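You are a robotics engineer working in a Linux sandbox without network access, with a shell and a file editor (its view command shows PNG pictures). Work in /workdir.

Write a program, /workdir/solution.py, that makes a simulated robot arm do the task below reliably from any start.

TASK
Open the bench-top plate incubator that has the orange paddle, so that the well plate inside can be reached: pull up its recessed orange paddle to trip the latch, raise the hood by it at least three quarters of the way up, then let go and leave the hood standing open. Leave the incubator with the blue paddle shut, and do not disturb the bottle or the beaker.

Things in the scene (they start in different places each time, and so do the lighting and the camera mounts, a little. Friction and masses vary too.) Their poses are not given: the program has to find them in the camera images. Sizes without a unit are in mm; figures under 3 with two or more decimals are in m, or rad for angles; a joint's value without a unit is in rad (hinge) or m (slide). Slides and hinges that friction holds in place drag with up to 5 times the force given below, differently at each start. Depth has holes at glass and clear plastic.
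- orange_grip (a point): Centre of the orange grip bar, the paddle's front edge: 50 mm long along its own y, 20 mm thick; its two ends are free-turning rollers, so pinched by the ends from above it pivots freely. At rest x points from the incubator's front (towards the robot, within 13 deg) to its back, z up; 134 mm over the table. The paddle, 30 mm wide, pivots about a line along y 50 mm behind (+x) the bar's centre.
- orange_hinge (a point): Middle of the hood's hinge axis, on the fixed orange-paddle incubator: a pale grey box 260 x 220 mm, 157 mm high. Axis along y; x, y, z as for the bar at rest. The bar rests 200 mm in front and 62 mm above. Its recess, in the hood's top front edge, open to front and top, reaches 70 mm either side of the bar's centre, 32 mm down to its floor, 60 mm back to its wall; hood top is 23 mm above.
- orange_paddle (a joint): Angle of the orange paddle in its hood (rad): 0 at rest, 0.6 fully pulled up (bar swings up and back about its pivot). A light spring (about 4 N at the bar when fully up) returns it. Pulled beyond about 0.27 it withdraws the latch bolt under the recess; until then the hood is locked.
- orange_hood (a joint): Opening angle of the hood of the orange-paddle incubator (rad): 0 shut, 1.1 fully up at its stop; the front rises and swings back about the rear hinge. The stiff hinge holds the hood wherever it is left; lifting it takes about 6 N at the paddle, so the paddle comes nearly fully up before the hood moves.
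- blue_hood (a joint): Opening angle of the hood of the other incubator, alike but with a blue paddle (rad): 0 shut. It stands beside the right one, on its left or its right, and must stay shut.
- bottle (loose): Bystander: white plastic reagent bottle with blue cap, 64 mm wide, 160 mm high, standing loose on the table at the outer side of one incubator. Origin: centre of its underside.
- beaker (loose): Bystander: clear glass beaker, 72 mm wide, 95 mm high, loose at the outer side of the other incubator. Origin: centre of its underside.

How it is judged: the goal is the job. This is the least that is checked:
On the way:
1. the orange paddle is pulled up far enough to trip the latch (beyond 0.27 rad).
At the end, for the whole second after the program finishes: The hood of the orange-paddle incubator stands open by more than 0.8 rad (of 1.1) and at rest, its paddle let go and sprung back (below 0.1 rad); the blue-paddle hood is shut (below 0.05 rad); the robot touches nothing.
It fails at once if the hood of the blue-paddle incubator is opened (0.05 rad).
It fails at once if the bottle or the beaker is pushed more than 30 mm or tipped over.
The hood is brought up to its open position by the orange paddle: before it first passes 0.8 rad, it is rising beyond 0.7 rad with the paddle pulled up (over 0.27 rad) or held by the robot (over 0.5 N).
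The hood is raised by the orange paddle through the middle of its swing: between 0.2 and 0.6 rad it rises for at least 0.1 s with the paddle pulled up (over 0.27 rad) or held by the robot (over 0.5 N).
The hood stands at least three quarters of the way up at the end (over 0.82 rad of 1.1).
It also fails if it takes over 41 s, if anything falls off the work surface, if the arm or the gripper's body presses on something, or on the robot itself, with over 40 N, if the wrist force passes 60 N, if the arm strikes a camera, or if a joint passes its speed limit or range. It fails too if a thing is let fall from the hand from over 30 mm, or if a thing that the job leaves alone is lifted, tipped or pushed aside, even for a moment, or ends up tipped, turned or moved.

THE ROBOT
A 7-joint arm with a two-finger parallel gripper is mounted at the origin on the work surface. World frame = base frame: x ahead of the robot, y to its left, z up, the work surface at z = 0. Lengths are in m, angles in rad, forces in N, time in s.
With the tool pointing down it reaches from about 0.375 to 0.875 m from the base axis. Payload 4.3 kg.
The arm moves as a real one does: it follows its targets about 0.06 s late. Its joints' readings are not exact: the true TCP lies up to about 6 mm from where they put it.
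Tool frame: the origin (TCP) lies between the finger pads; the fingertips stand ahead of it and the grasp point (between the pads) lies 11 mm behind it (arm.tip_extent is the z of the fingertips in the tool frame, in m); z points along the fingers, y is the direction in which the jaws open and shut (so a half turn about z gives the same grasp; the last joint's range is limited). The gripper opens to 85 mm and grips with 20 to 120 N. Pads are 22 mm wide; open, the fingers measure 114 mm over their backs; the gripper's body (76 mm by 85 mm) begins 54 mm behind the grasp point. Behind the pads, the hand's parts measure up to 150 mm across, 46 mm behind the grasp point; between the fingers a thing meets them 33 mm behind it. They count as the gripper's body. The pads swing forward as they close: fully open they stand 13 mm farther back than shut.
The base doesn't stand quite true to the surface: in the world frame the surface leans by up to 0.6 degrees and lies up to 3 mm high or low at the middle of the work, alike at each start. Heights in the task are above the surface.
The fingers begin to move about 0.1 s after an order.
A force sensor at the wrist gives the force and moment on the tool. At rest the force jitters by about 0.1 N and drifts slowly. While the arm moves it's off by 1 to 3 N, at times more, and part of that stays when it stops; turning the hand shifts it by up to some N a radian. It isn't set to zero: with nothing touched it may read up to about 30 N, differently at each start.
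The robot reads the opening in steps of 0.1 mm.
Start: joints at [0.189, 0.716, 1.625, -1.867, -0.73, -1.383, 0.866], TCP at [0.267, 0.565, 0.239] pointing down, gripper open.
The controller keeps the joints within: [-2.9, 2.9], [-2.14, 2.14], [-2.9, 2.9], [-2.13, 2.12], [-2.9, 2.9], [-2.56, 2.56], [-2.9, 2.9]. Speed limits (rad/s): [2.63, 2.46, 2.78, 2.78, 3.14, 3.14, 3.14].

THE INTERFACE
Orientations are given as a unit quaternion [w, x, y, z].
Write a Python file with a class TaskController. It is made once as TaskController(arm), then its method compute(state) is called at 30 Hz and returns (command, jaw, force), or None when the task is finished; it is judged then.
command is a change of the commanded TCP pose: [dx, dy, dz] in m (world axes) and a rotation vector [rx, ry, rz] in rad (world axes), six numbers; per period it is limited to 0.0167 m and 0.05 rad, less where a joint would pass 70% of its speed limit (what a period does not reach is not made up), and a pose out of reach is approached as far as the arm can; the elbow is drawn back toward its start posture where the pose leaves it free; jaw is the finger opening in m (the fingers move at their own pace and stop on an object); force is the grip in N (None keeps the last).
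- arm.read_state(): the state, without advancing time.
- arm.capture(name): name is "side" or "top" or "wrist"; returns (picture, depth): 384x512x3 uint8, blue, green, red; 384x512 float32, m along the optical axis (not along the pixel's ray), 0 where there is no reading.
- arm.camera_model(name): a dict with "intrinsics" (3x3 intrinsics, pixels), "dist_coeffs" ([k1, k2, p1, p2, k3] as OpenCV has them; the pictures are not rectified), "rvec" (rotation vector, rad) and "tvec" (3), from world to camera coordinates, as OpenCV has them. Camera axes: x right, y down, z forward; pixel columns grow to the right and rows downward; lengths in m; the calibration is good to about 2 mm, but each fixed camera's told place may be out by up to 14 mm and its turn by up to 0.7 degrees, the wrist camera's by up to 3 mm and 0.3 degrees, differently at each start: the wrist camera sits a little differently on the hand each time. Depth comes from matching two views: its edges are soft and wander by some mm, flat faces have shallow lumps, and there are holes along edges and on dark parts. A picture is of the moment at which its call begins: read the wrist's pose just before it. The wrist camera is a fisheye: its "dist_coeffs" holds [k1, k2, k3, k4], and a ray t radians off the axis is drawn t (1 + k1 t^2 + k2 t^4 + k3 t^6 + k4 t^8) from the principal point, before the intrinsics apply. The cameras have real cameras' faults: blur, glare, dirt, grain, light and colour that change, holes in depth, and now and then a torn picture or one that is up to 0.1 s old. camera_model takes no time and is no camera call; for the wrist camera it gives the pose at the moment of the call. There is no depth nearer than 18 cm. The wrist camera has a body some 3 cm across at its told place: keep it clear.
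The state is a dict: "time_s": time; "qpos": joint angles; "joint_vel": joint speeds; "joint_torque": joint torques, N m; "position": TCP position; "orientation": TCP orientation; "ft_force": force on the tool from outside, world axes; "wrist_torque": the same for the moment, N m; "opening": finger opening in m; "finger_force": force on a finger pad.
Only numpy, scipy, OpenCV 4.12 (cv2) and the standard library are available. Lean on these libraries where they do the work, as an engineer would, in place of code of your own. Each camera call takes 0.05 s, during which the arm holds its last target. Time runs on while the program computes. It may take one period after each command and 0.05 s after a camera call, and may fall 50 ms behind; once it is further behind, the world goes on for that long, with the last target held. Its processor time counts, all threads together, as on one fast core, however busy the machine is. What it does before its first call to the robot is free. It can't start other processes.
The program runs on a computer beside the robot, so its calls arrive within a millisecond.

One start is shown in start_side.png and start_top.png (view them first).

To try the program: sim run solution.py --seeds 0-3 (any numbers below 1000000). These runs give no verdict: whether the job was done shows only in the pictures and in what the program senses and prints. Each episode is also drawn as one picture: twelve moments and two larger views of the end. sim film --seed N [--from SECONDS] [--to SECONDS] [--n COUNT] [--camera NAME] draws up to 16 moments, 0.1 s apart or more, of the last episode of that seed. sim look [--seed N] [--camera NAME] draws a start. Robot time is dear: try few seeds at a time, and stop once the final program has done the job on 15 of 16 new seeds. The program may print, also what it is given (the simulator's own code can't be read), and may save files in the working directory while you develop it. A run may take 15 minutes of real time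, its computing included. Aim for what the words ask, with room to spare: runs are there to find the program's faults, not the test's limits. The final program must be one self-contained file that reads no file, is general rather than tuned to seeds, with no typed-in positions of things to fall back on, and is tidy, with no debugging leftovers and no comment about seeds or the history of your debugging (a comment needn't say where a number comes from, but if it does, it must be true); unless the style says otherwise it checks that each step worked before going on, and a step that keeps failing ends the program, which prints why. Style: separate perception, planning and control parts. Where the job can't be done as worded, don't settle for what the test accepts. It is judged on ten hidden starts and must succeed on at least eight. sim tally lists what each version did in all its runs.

View /workdir/start_side.png

View /workdir/start_top.png

```bash
cd /workdir; ls -la; sim --help; sim run --help; sim look --help; nproc; python3 -c "import numpy, scipy, cv2; print(numpy.__version__, scipy.__version__, cv2.__version__)"
```

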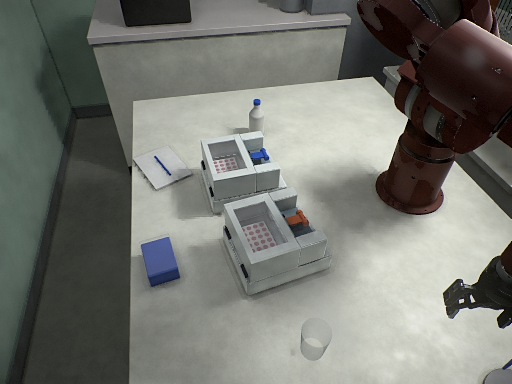

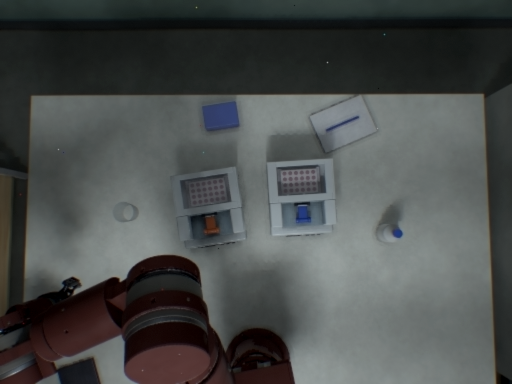

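```text
total 456
drwxr-xr-x  3 agent agent   4096 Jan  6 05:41 .
drwxr-xr-x 23 root  root    4096 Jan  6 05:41 ..
drwxr-xr-x  2 agent agent   4096 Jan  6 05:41 pics
-rw-r--r--  1 agent agent 263798 Jan  1  1970 start_side.png
-rw-r--r--  1 agent agent 186731 Jan  1  1970 start_top.png
usage: sim [-h] {run,look,film,tally} ...

positional arguments:
  {run,look,film,tally}

options:
  -h, --help            show this help message and exit
usage: sim run [-h] [--seeds SEEDS] [--film] program

positional arguments:
  program

options:
  -h, --help     show this help message and exit
  --seeds SEEDS
  --film
usage: sim look [-h] [--seed SEED] [--camera CAMERA]

options:
  -h, --help       show this help message and exit
  --seed SEED
  --camera CAMERA
4
2.3.5 1.16.1 4.12.0
```

```bash
cd /workdir; mkdir -p data; cat > probe.py <<'E'
import numpy as np, pickle, time, os
class TaskController:
    def __init__(s, arm):
        s.arm=arm
    def compute(s, st):
        a=s.arm
        d={'st':st}
        for n in ('side','top','wrist'):
            d[n]=(a.camera_model(n),)+tuple(a.capture(n))
        k=len(os.listdir('data'))
        pickle.dump(d,open(f'data/p{k}.pkl','wb'))
        if k==0:
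            print(st, a.tip_extent, [x for x in dir(a) if x[0]!='_'])
            for n in ('side','top','wrist'): print(n,d[n][0])
        return None
E
sim run probe.py --seeds 0-3; ls data pics
```

```text
seed 0: ran (1.45 s)
  peaks (forces smoothed over 0.04 s; joint_speed as a share of its limit): {'wrist_N': 0.05, 'joint_speed': 0.0}
seed 1: ran (1.45 s)
  peaks (forces smoothed over 0.04 s; joint_speed as a share of its limit): {'wrist_N': 0.05, 'joint_speed': 0.0}
seed 2: ran (1.45 s)
  peaks (forces smoothed over 0.04 s; joint_speed as a share of its limit): {'wrist_N': 0.05, 'joint_speed': 0.0}
seed 3: ran (1.45 s)
  peaks (forces smoothed over 0.04 s; joint_speed as a share of its limit): {'wrist_N': 0.05, 'joint_speed': 0.0}
  printed:
    {'time_s': 0.0, 'qpos': array([ 0.18861656,  0.71622547,  1.6243101 , -1.86707784, -0.7298245 ,
           -1.38330023,  0.86591296]), 'joint_vel': array([ 0.00019844,  0.00098039, -0.00042419, -0.00109502, -0.00020866,
           -0.0011597 ,  0.00013138]), 'joint_torque': array([-4.52142051e-01, -1.15326775e+02,  2.08419321e+01,  2.90756908e+01,
           -1.62724355e+00,  1.77134294e-03,  1.92528309e-02]), 'position': array([0.26658232, 0.5650533 , 0.23890083]), 'orientation': array([ 6.67528340e-05,  8.44588424e-01,  5.35415939e-01, -4.01940167e-04]), 'ft_force': array([2.58833801, 0.02397146, 0.3088677 ]), 'wrist_torque': array([ 0.00090965, -0.03666666, -0.01990165]), 'finger_force': 0.0, 'opening': 0.08539999999999999} 0.008 ['MotionError', 'camera_model', 'capture', 'read_state', 'tip_extent']
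    side {'intrinsics': array([[366.20266667,   0.        , 255.5       ],
           [  0.        , 366.20266667, 191.5       ],
           [  0.        ,   0.        ,   1.        ]]), 'dist_coeffs': array([-0.,  0.,  0.,  0.,  0.]), 'rvec': array([ 0.26513154,  2.79474226, -1.22633682]), 'tvec': array([0.57175528, 0.02451179, 1.30340298])}
    top {'intrinsics': array([[428.84,   0.  , 255.5 ],
           [  0.  , 428.84, 191.5 ],
           [  0.  ,   0.  ,   1.  ]]), 'dist_coeffs': array([0., 0., 0., 0., 0.]), 'rvec': array([ 2.21027021, -2.15907289,  0.05811841]), 'tvec': array([-0.00608369,  0.57819415,  1.57569327])}
    wrist {'intrinsics': array([[122.  ,   0.  , 256.3 ],
           [  0.  , 121.76, 189.62],
           [  0.  ,   0.  ,   1.  ]]), 'dist_coeffs': array([ 0.1013, -0.0175,  0.    ,  0.    ]), 'rvec': array([-2.77422143,  0.62094709,  0.09649826]), 'tvec': array([-0.01281787,  0.55634981,  0.56838866])}
4 run
data:
p0.pkl
p1.pkl
p2.pkl
p3.pkl

pics:
```

```bash
cd /workdir; cat > v.py <<'E'
import pickle,cv2,numpy as np
from scipy.spatial.transform import Rotation as R
rows=[]
for k in range(4):
    d=pickle.load(open(f'data/p{k}.pkl','rb'))
    rows.append(np.hstack([d[n][1] for n in ('side','top','wrist')]))
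    for n in ('side','top','wrist'):
        m=d[n][0];Rm=R.from_rotvec(m['rvec']).as_matrix();c=-Rm.T@m['tvec'];print(n,c)
    Rt=R.from_quat(d['st']['orientation'],scalar_first=True).as_matrix()
    print(Rt.T@(c-d['st']['position']),'\n',Rt.T@Rm.T)
cv2.imwrite('pics/a.png',np.vstack(rows))
cv2.imwrite('pics/b.png',np.hstack([cv2.applyColorMap(np.clip((d[n][2]-o)*400,0,255).astype('uint8'),cv2.COLORMAP_TURBO) for n,o in (('side',.8),('top',1.1),('wrist',0))]))
E
python3 v.py
```

View /workdir/pics/a.png

View /workdir/pics/b.png

```text
side [0.74134837 0.81742679 0.89921092]
top [ 0.47829329 -0.00906572  1.60882196]
wrist [0.31088825 0.62869345 0.37529737]
[ 0.07635811  0.01287482 -0.13645798] 
 [[ 2.74350129e-04 -9.54165968e-01 -2.99277847e-01]
 [ 9.99999837e-01  4.11725899e-04 -3.95969023e-04]
 [ 5.01040607e-04 -2.99277690e-01  9.54165926e-01]]
side [0.76019447 0.80799578 0.93325568]
top [0.46619293 0.00722805 1.60970366]
wrist [0.31089754 0.62869015 0.37530223]
[ 0.07634186  0.01290962 -0.13644824] 
 [[ 2.18543797e-04 -9.54144096e-01 -2.99347616e-01]
 [ 9.99999851e-01  3.58178243e-04 -4.11594697e-04]
 [ 4.99940453e-04 -2.99347482e-01  9.54144033e-01]]
side [0.76198896 0.78593901 0.89453505]
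top [ 0.47520403 -0.01926814  1.58055862]
wrist [0.3108853  0.62869686 0.3752959 ]
[ 0.07635746  0.01285178 -0.13643243] 
 [[ 2.94681213e-04 -9.54156655e-01 -2.99307520e-01]
 [ 9.99999801e-01  4.48366498e-04 -4.44795784e-04]
 [ 5.58604322e-04 -2.99307329e-01  9.54156596e-01]]
side [0.76175048 0.79931643 0.91001878]
top [ 0.44777671 -0.0057902   1.59532082]
wrist [0.31089008 0.62869414 0.37529838]
[ 0.0763574   0.01287573 -0.13645942] 
 [[ 2.36483518e-04 -9.54159108e-01 -2.99299751e-01]
 [ 9.99999840e-01  3.79638860e-04 -4.20155364e-04]
 [ 5.14520883e-04 -2.99299603e-01  9.54159045e-01]]
```

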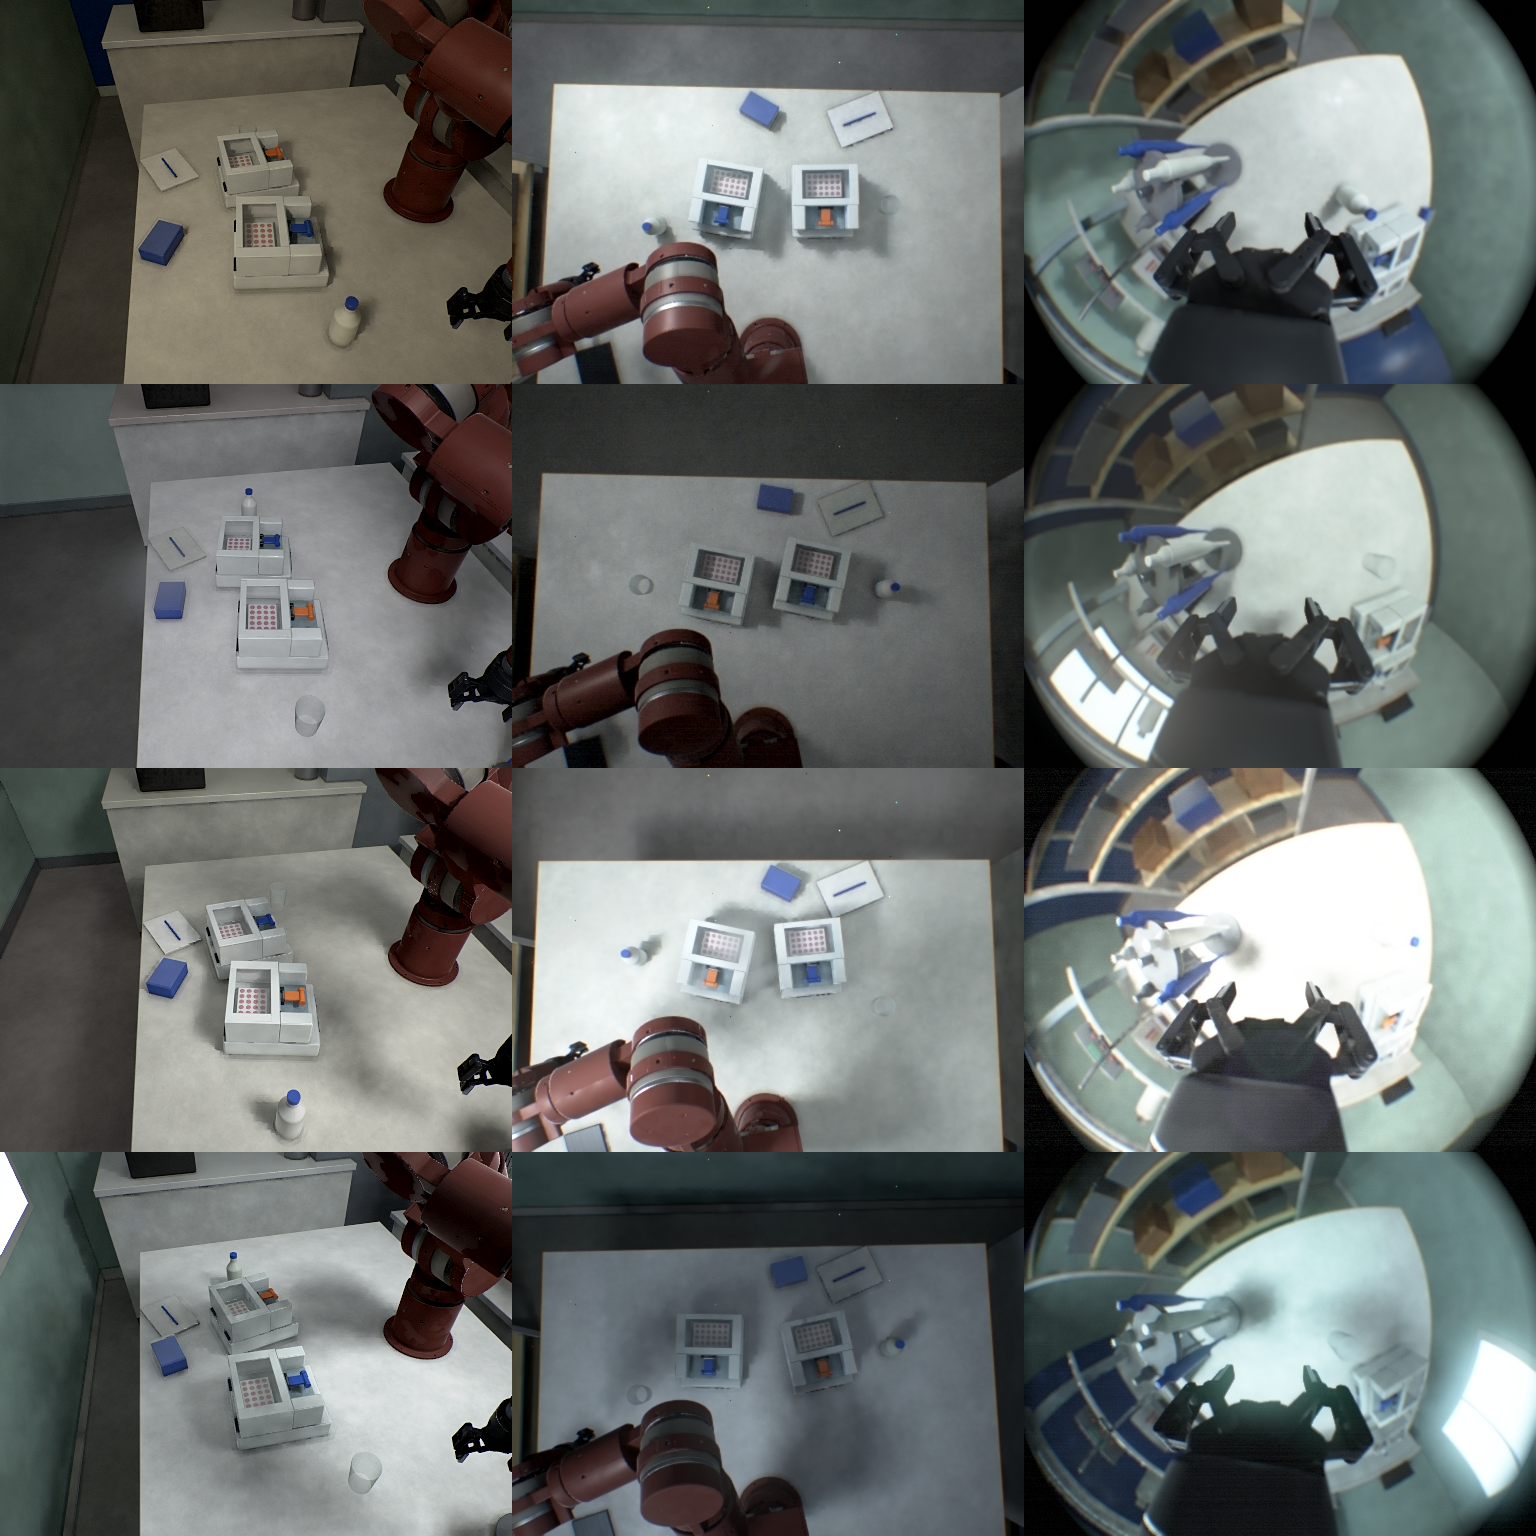

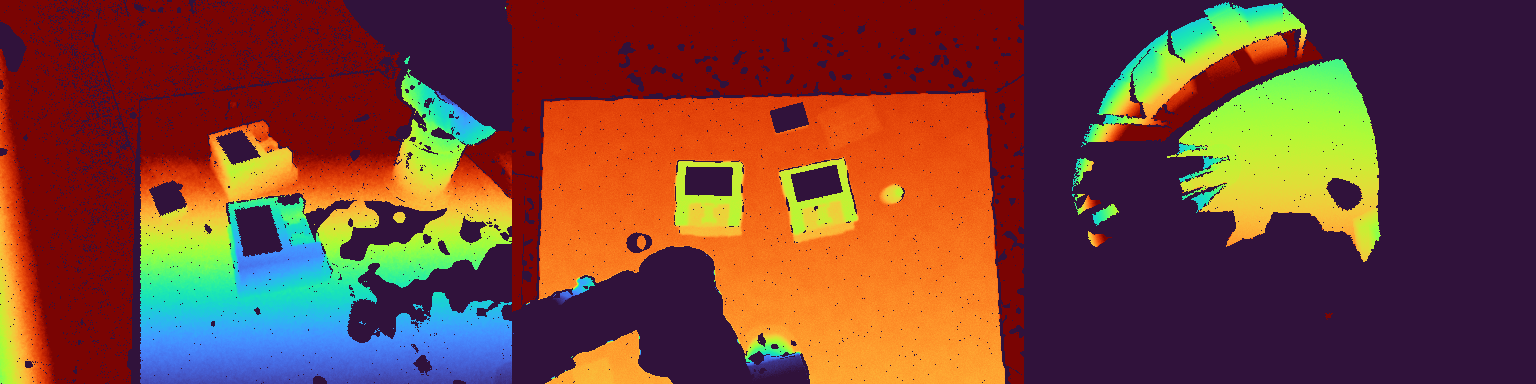

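```bash
cd /workdir; cat > probe2.py <<'E'
import numpy as np, pickle, os, cv2
from scipy.spatial.transform import Rotation as R
def coarse(m,img,dep):
    hsv=cv2.cvtColor(img,cv2.COLOR_BGR2HSV)
    mask=(hsv[...,0]>5)&(hsv[...,0]<25)&(hsv[...,1]>120)&(dep>0)
    v,u=np.nonzero(mask);K=m['intrinsics'];z=dep[v,u]
    Rm=R.from_rotvec(m['rvec']).as_matrix()
    P=(np.c_[(u-K[0,2])/K[0,0]*z,(v-K[1,2])/K[1,1]*z,z]-m['tvec'])@Rm
    P=P[(abs(P[:,2]-.14)<.04)&(P[:,0]>.3)&(abs(P[:,1])<.4)]
    return np.median(P,0),len(P)
class TaskController:
    def __init__(s, arm):
        s.arm=arm; s.g=s.run()
    def compute(s, st):
        s.st=st
        return next(s.g,None)
    def move(s,p,rot,T):
        p0=s.p.copy();r0=s.r;rv=(rot*r0.inv()).as_rotvec();n=int(T*30);a0=0
        for i in range(1,n+1):
            t=i/n;a=t*t*(3-2*t)
            yield np.r_[(p-p0)*(a-a0),rv*(a-a0)],0.07,None
            a0=a
        s.p=p;s.r=rot
        for i in range(12): yield np.zeros(6),0.07,None
        print(s.st['time_s'],p,s.st['position']-p,s.st['qpos'].round(2),s.st['ft_force'].round(1))
    def run(s):
        a=s.arm;d={}
        s.p=s.st['position'];s.r=R.from_quat(s.st['orientation'],scalar_first=True)
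        for n in ('side','top'):
            d[n]=(a.camera_model(n),)+tuple(a.capture(n))
        c,n=coarse(*d['top']);print(c,n,coarse(*d['side']))
        down=R.from_rotvec([np.pi,0,0])
        yield from s.move(s.p+[0.05,-.03,.08],s.r,.8)
        d['w']=[]
        for i,(dx,z,T) in enumerate([(-.07,.27,3.5),(-.02,.27,1),(-.02,.21,1)]):
            yield from s.move(np.array([c[0]+dx,c[1],z]),down,T)
            d['w'].append((a.camera_model('wrist'),)+tuple(a.capture('wrist'))+(a.read_state(),))
        pickle.dump(d,open(f'data/q{c[0]:.3f}_{c[1]:.3f}.pkl','wb'))
E
sim run probe2.py --seeds 0-3
cat > v2.py <<'E'
import pickle,cv2,numpy as np,glob
rows=[]
for f in sorted(glob.glob('data/q*')):
    d=pickle.load(open(f,'rb'));print(f)
    r=[cv2.resize(w[1][70:270,156:356],None,fx=2,fy=2,interpolation=cv2.INTER_CUBIC) for w in d['w']]
    w=d['w'][0];r.append(cv2.resize(cv2.applyColorMap(np.clip((w[2]-.2)*1500,0,255).astype('uint8'),cv2.COLORMAP_TURBO)[70:270,156:356],None,fx=2,fy=2))
    rows.append(np.hstack(r))
cv2.imwrite('pics/a.png',np.vstack(rows))
E
python3 v2.py
```

View /workdir/pics/a.png

```text
seed 0: ran (9.45 s)
  peaks (forces smoothed over 0.04 s; joint_speed as a share of its limit): {'wrist_N': 1.04, 'joint_speed': 0.18}
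  printed:
    [0.53325334 0.1774414  0.141742  ] 63 (array([0.5173589 , 0.18265663, 0.12996414]), 237)
    1.3 [0.31660812 0.53504886 0.31892178] [0.00073303 0.00075756 0.00191074] [ 0.05  0.63  1.72 -1.75 -0.63 -1.51  0.72] [ 2.7  5.4 -9.1]
    5.2 [0.46325334 0.1774414  0.27      ] [-0.00039834  0.0002773   0.00030781] [-0.81  0.17  1.62 -2.12 -0.2  -1.04  0.91] [ 7.6  0.8 -9.3]
    6.65 [0.51325334 0.1774414  0.27      ] [0.00066266 0.00073643 0.00068874] [-0.71  0.34  1.54 -2.02 -0.38 -1.14  0.99] [ 7.8  0.9 -9.3]
    8.1 [0.51325334 0.1774414  0.21      ] [-0.00046382  0.00048848 -0.0002374 ] [-0.61  0.43  1.42 -2.1  -0.5  -1.04  1.07] [ 8.   1.2 -9.1]
seed 1: ran (9.45 s)
  peaks (forces smoothed over 0.04 s; joint_speed as a share of its limit): {'wrist_N': 18.84, 'joint_speed': 0.73}
  printed:
    [ 0.48806309 -0.17176739  0.12953762] 93 (array([ 0.49270827, -0.18939487,  0.133279  ]), 108)
    1.3 [0.31658903 0.53505539 0.31889846] [0.00070712 0.0007831  0.00195256] [ 0.05  0.63  1.72 -1.75 -0.63 -1.51  0.72] [ 0.7 -5.  -2. ]
    5.2 [ 0.41806309 -0.17176739  0.27      ] [0.02098393 0.07003155 0.0287041 ] [-2.33  0.02  2.71 -2.1   0.01 -1.08  0.28] [-3.1 -5.6 -2.2]
    6.65 [ 0.46806309 -0.17176739  0.27      ] [0.02372125 0.07056151 0.0301552 ] [-2.36 -0.15  2.63 -1.96  0.1  -1.08  0.13] [-3.2 -5.7 -2.4]
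    8.1 [ 0.46806309 -0.17176739  0.21      ] [0.02087741 0.07027002 0.02854243] [-2.4  -0.26  2.65 -2.03  0.17 -0.91  0.06] [-3.2 -5.7 -2.1]
seed 2: ran (9.45 s)
  peaks (forces smoothed over 0.04 s; joint_speed as a share of its limit): {'wrist_N': 1.04, 'joint_speed': 0.39}
  printed:
    [0.50764642 0.17777703 0.14802497] 154 (array([0.5085828 , 0.18986958, 0.12879051]), 216)
    1.3 [0.31657473 0.53508617 0.31890984] [0.00073721 0.00073257 0.00190475] [ 0.05  0.63  1.72 -1.75 -0.63 -1.51  0.72] [-0.2 -2.1 -7.8]
    5.2 [0.43764642 0.17777703 0.27      ] [-3.69919524e-04  1.87096839e-04  9.59835845e-05] [-0.57  0.08  1.28 -2.13 -0.09 -0.99  0.76] [-1.4 -2.7 -8. ]
    6.65 [0.48764642 0.17777703 0.27      ] [0.00064718 0.00109148 0.00073425] [-0.56  0.22  1.28 -2.03 -0.24 -1.06  0.84] [-1.6 -3.1 -8.2]
    8.1 [0.48764642 0.17777703 0.21      ] [-3.94337433e-04  1.12435221e-03 -9.08538940e-05] [-0.44  0.32  1.16 -2.11 -0.36 -0.94  0.92] [-1.4 -3.  -7.5]
seed 3: ran (9.45 s)
  peaks (forces smoothed over 0.04 s; joint_speed as a share of its limit): {'wrist_N': 16.07, 'joint_speed': 0.73}
  printed:
    [ 0.48087839 -0.19297742  0.14791379] 106 (array([ 0.48215267, -0.1771203 ,  0.14063154]), 140)
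    1.3 [0.31658232 0.5350533  0.31890083] [0.00073408 0.00078409 0.00194304] [ 0.05  0.63  1.72 -1.75 -0.63 -1.51  0.72] [ 2.5 -0.1 -0. ]
    5.2 [ 0.41087839 -0.19297742  0.27      ] [0.02417574 0.07588802 0.03172588] [-2.35  0.02  2.69 -2.09  0.01 -1.1   0.24] [ 2.8 -1.   0.1]
    6.65 [ 0.46087839 -0.19297742  0.27      ] [0.02692652 0.07648096 0.03329539] [-2.37 -0.14  2.61 -1.95  0.1  -1.09  0.09] [ 3.  -0.7  0.1]
    8.1 [ 0.46087839 -0.19297742  0.21      ] [0.02415906 0.07599863 0.03163317] [-2.42 -0.26  2.63 -2.03  0.17 -0.92  0.02] [ 3.  -1.2  0.1]
seed 0 drawn, picture: /workdir/pics/film_8_0.png
seed 1 drawn, picture: /workdir/pics/film_8_1.png
seed 2 drawn, picture: /workdir/pics/film_8_2.png
seed 3 drawn, picture: /workdir/pics/film_8_3.png
4 run
data/q0.481_-0.193.pkl
data/q0.488_-0.172.pkl
data/q0.508_0.178.pkl
data/q0.533_0.177.pkl
```

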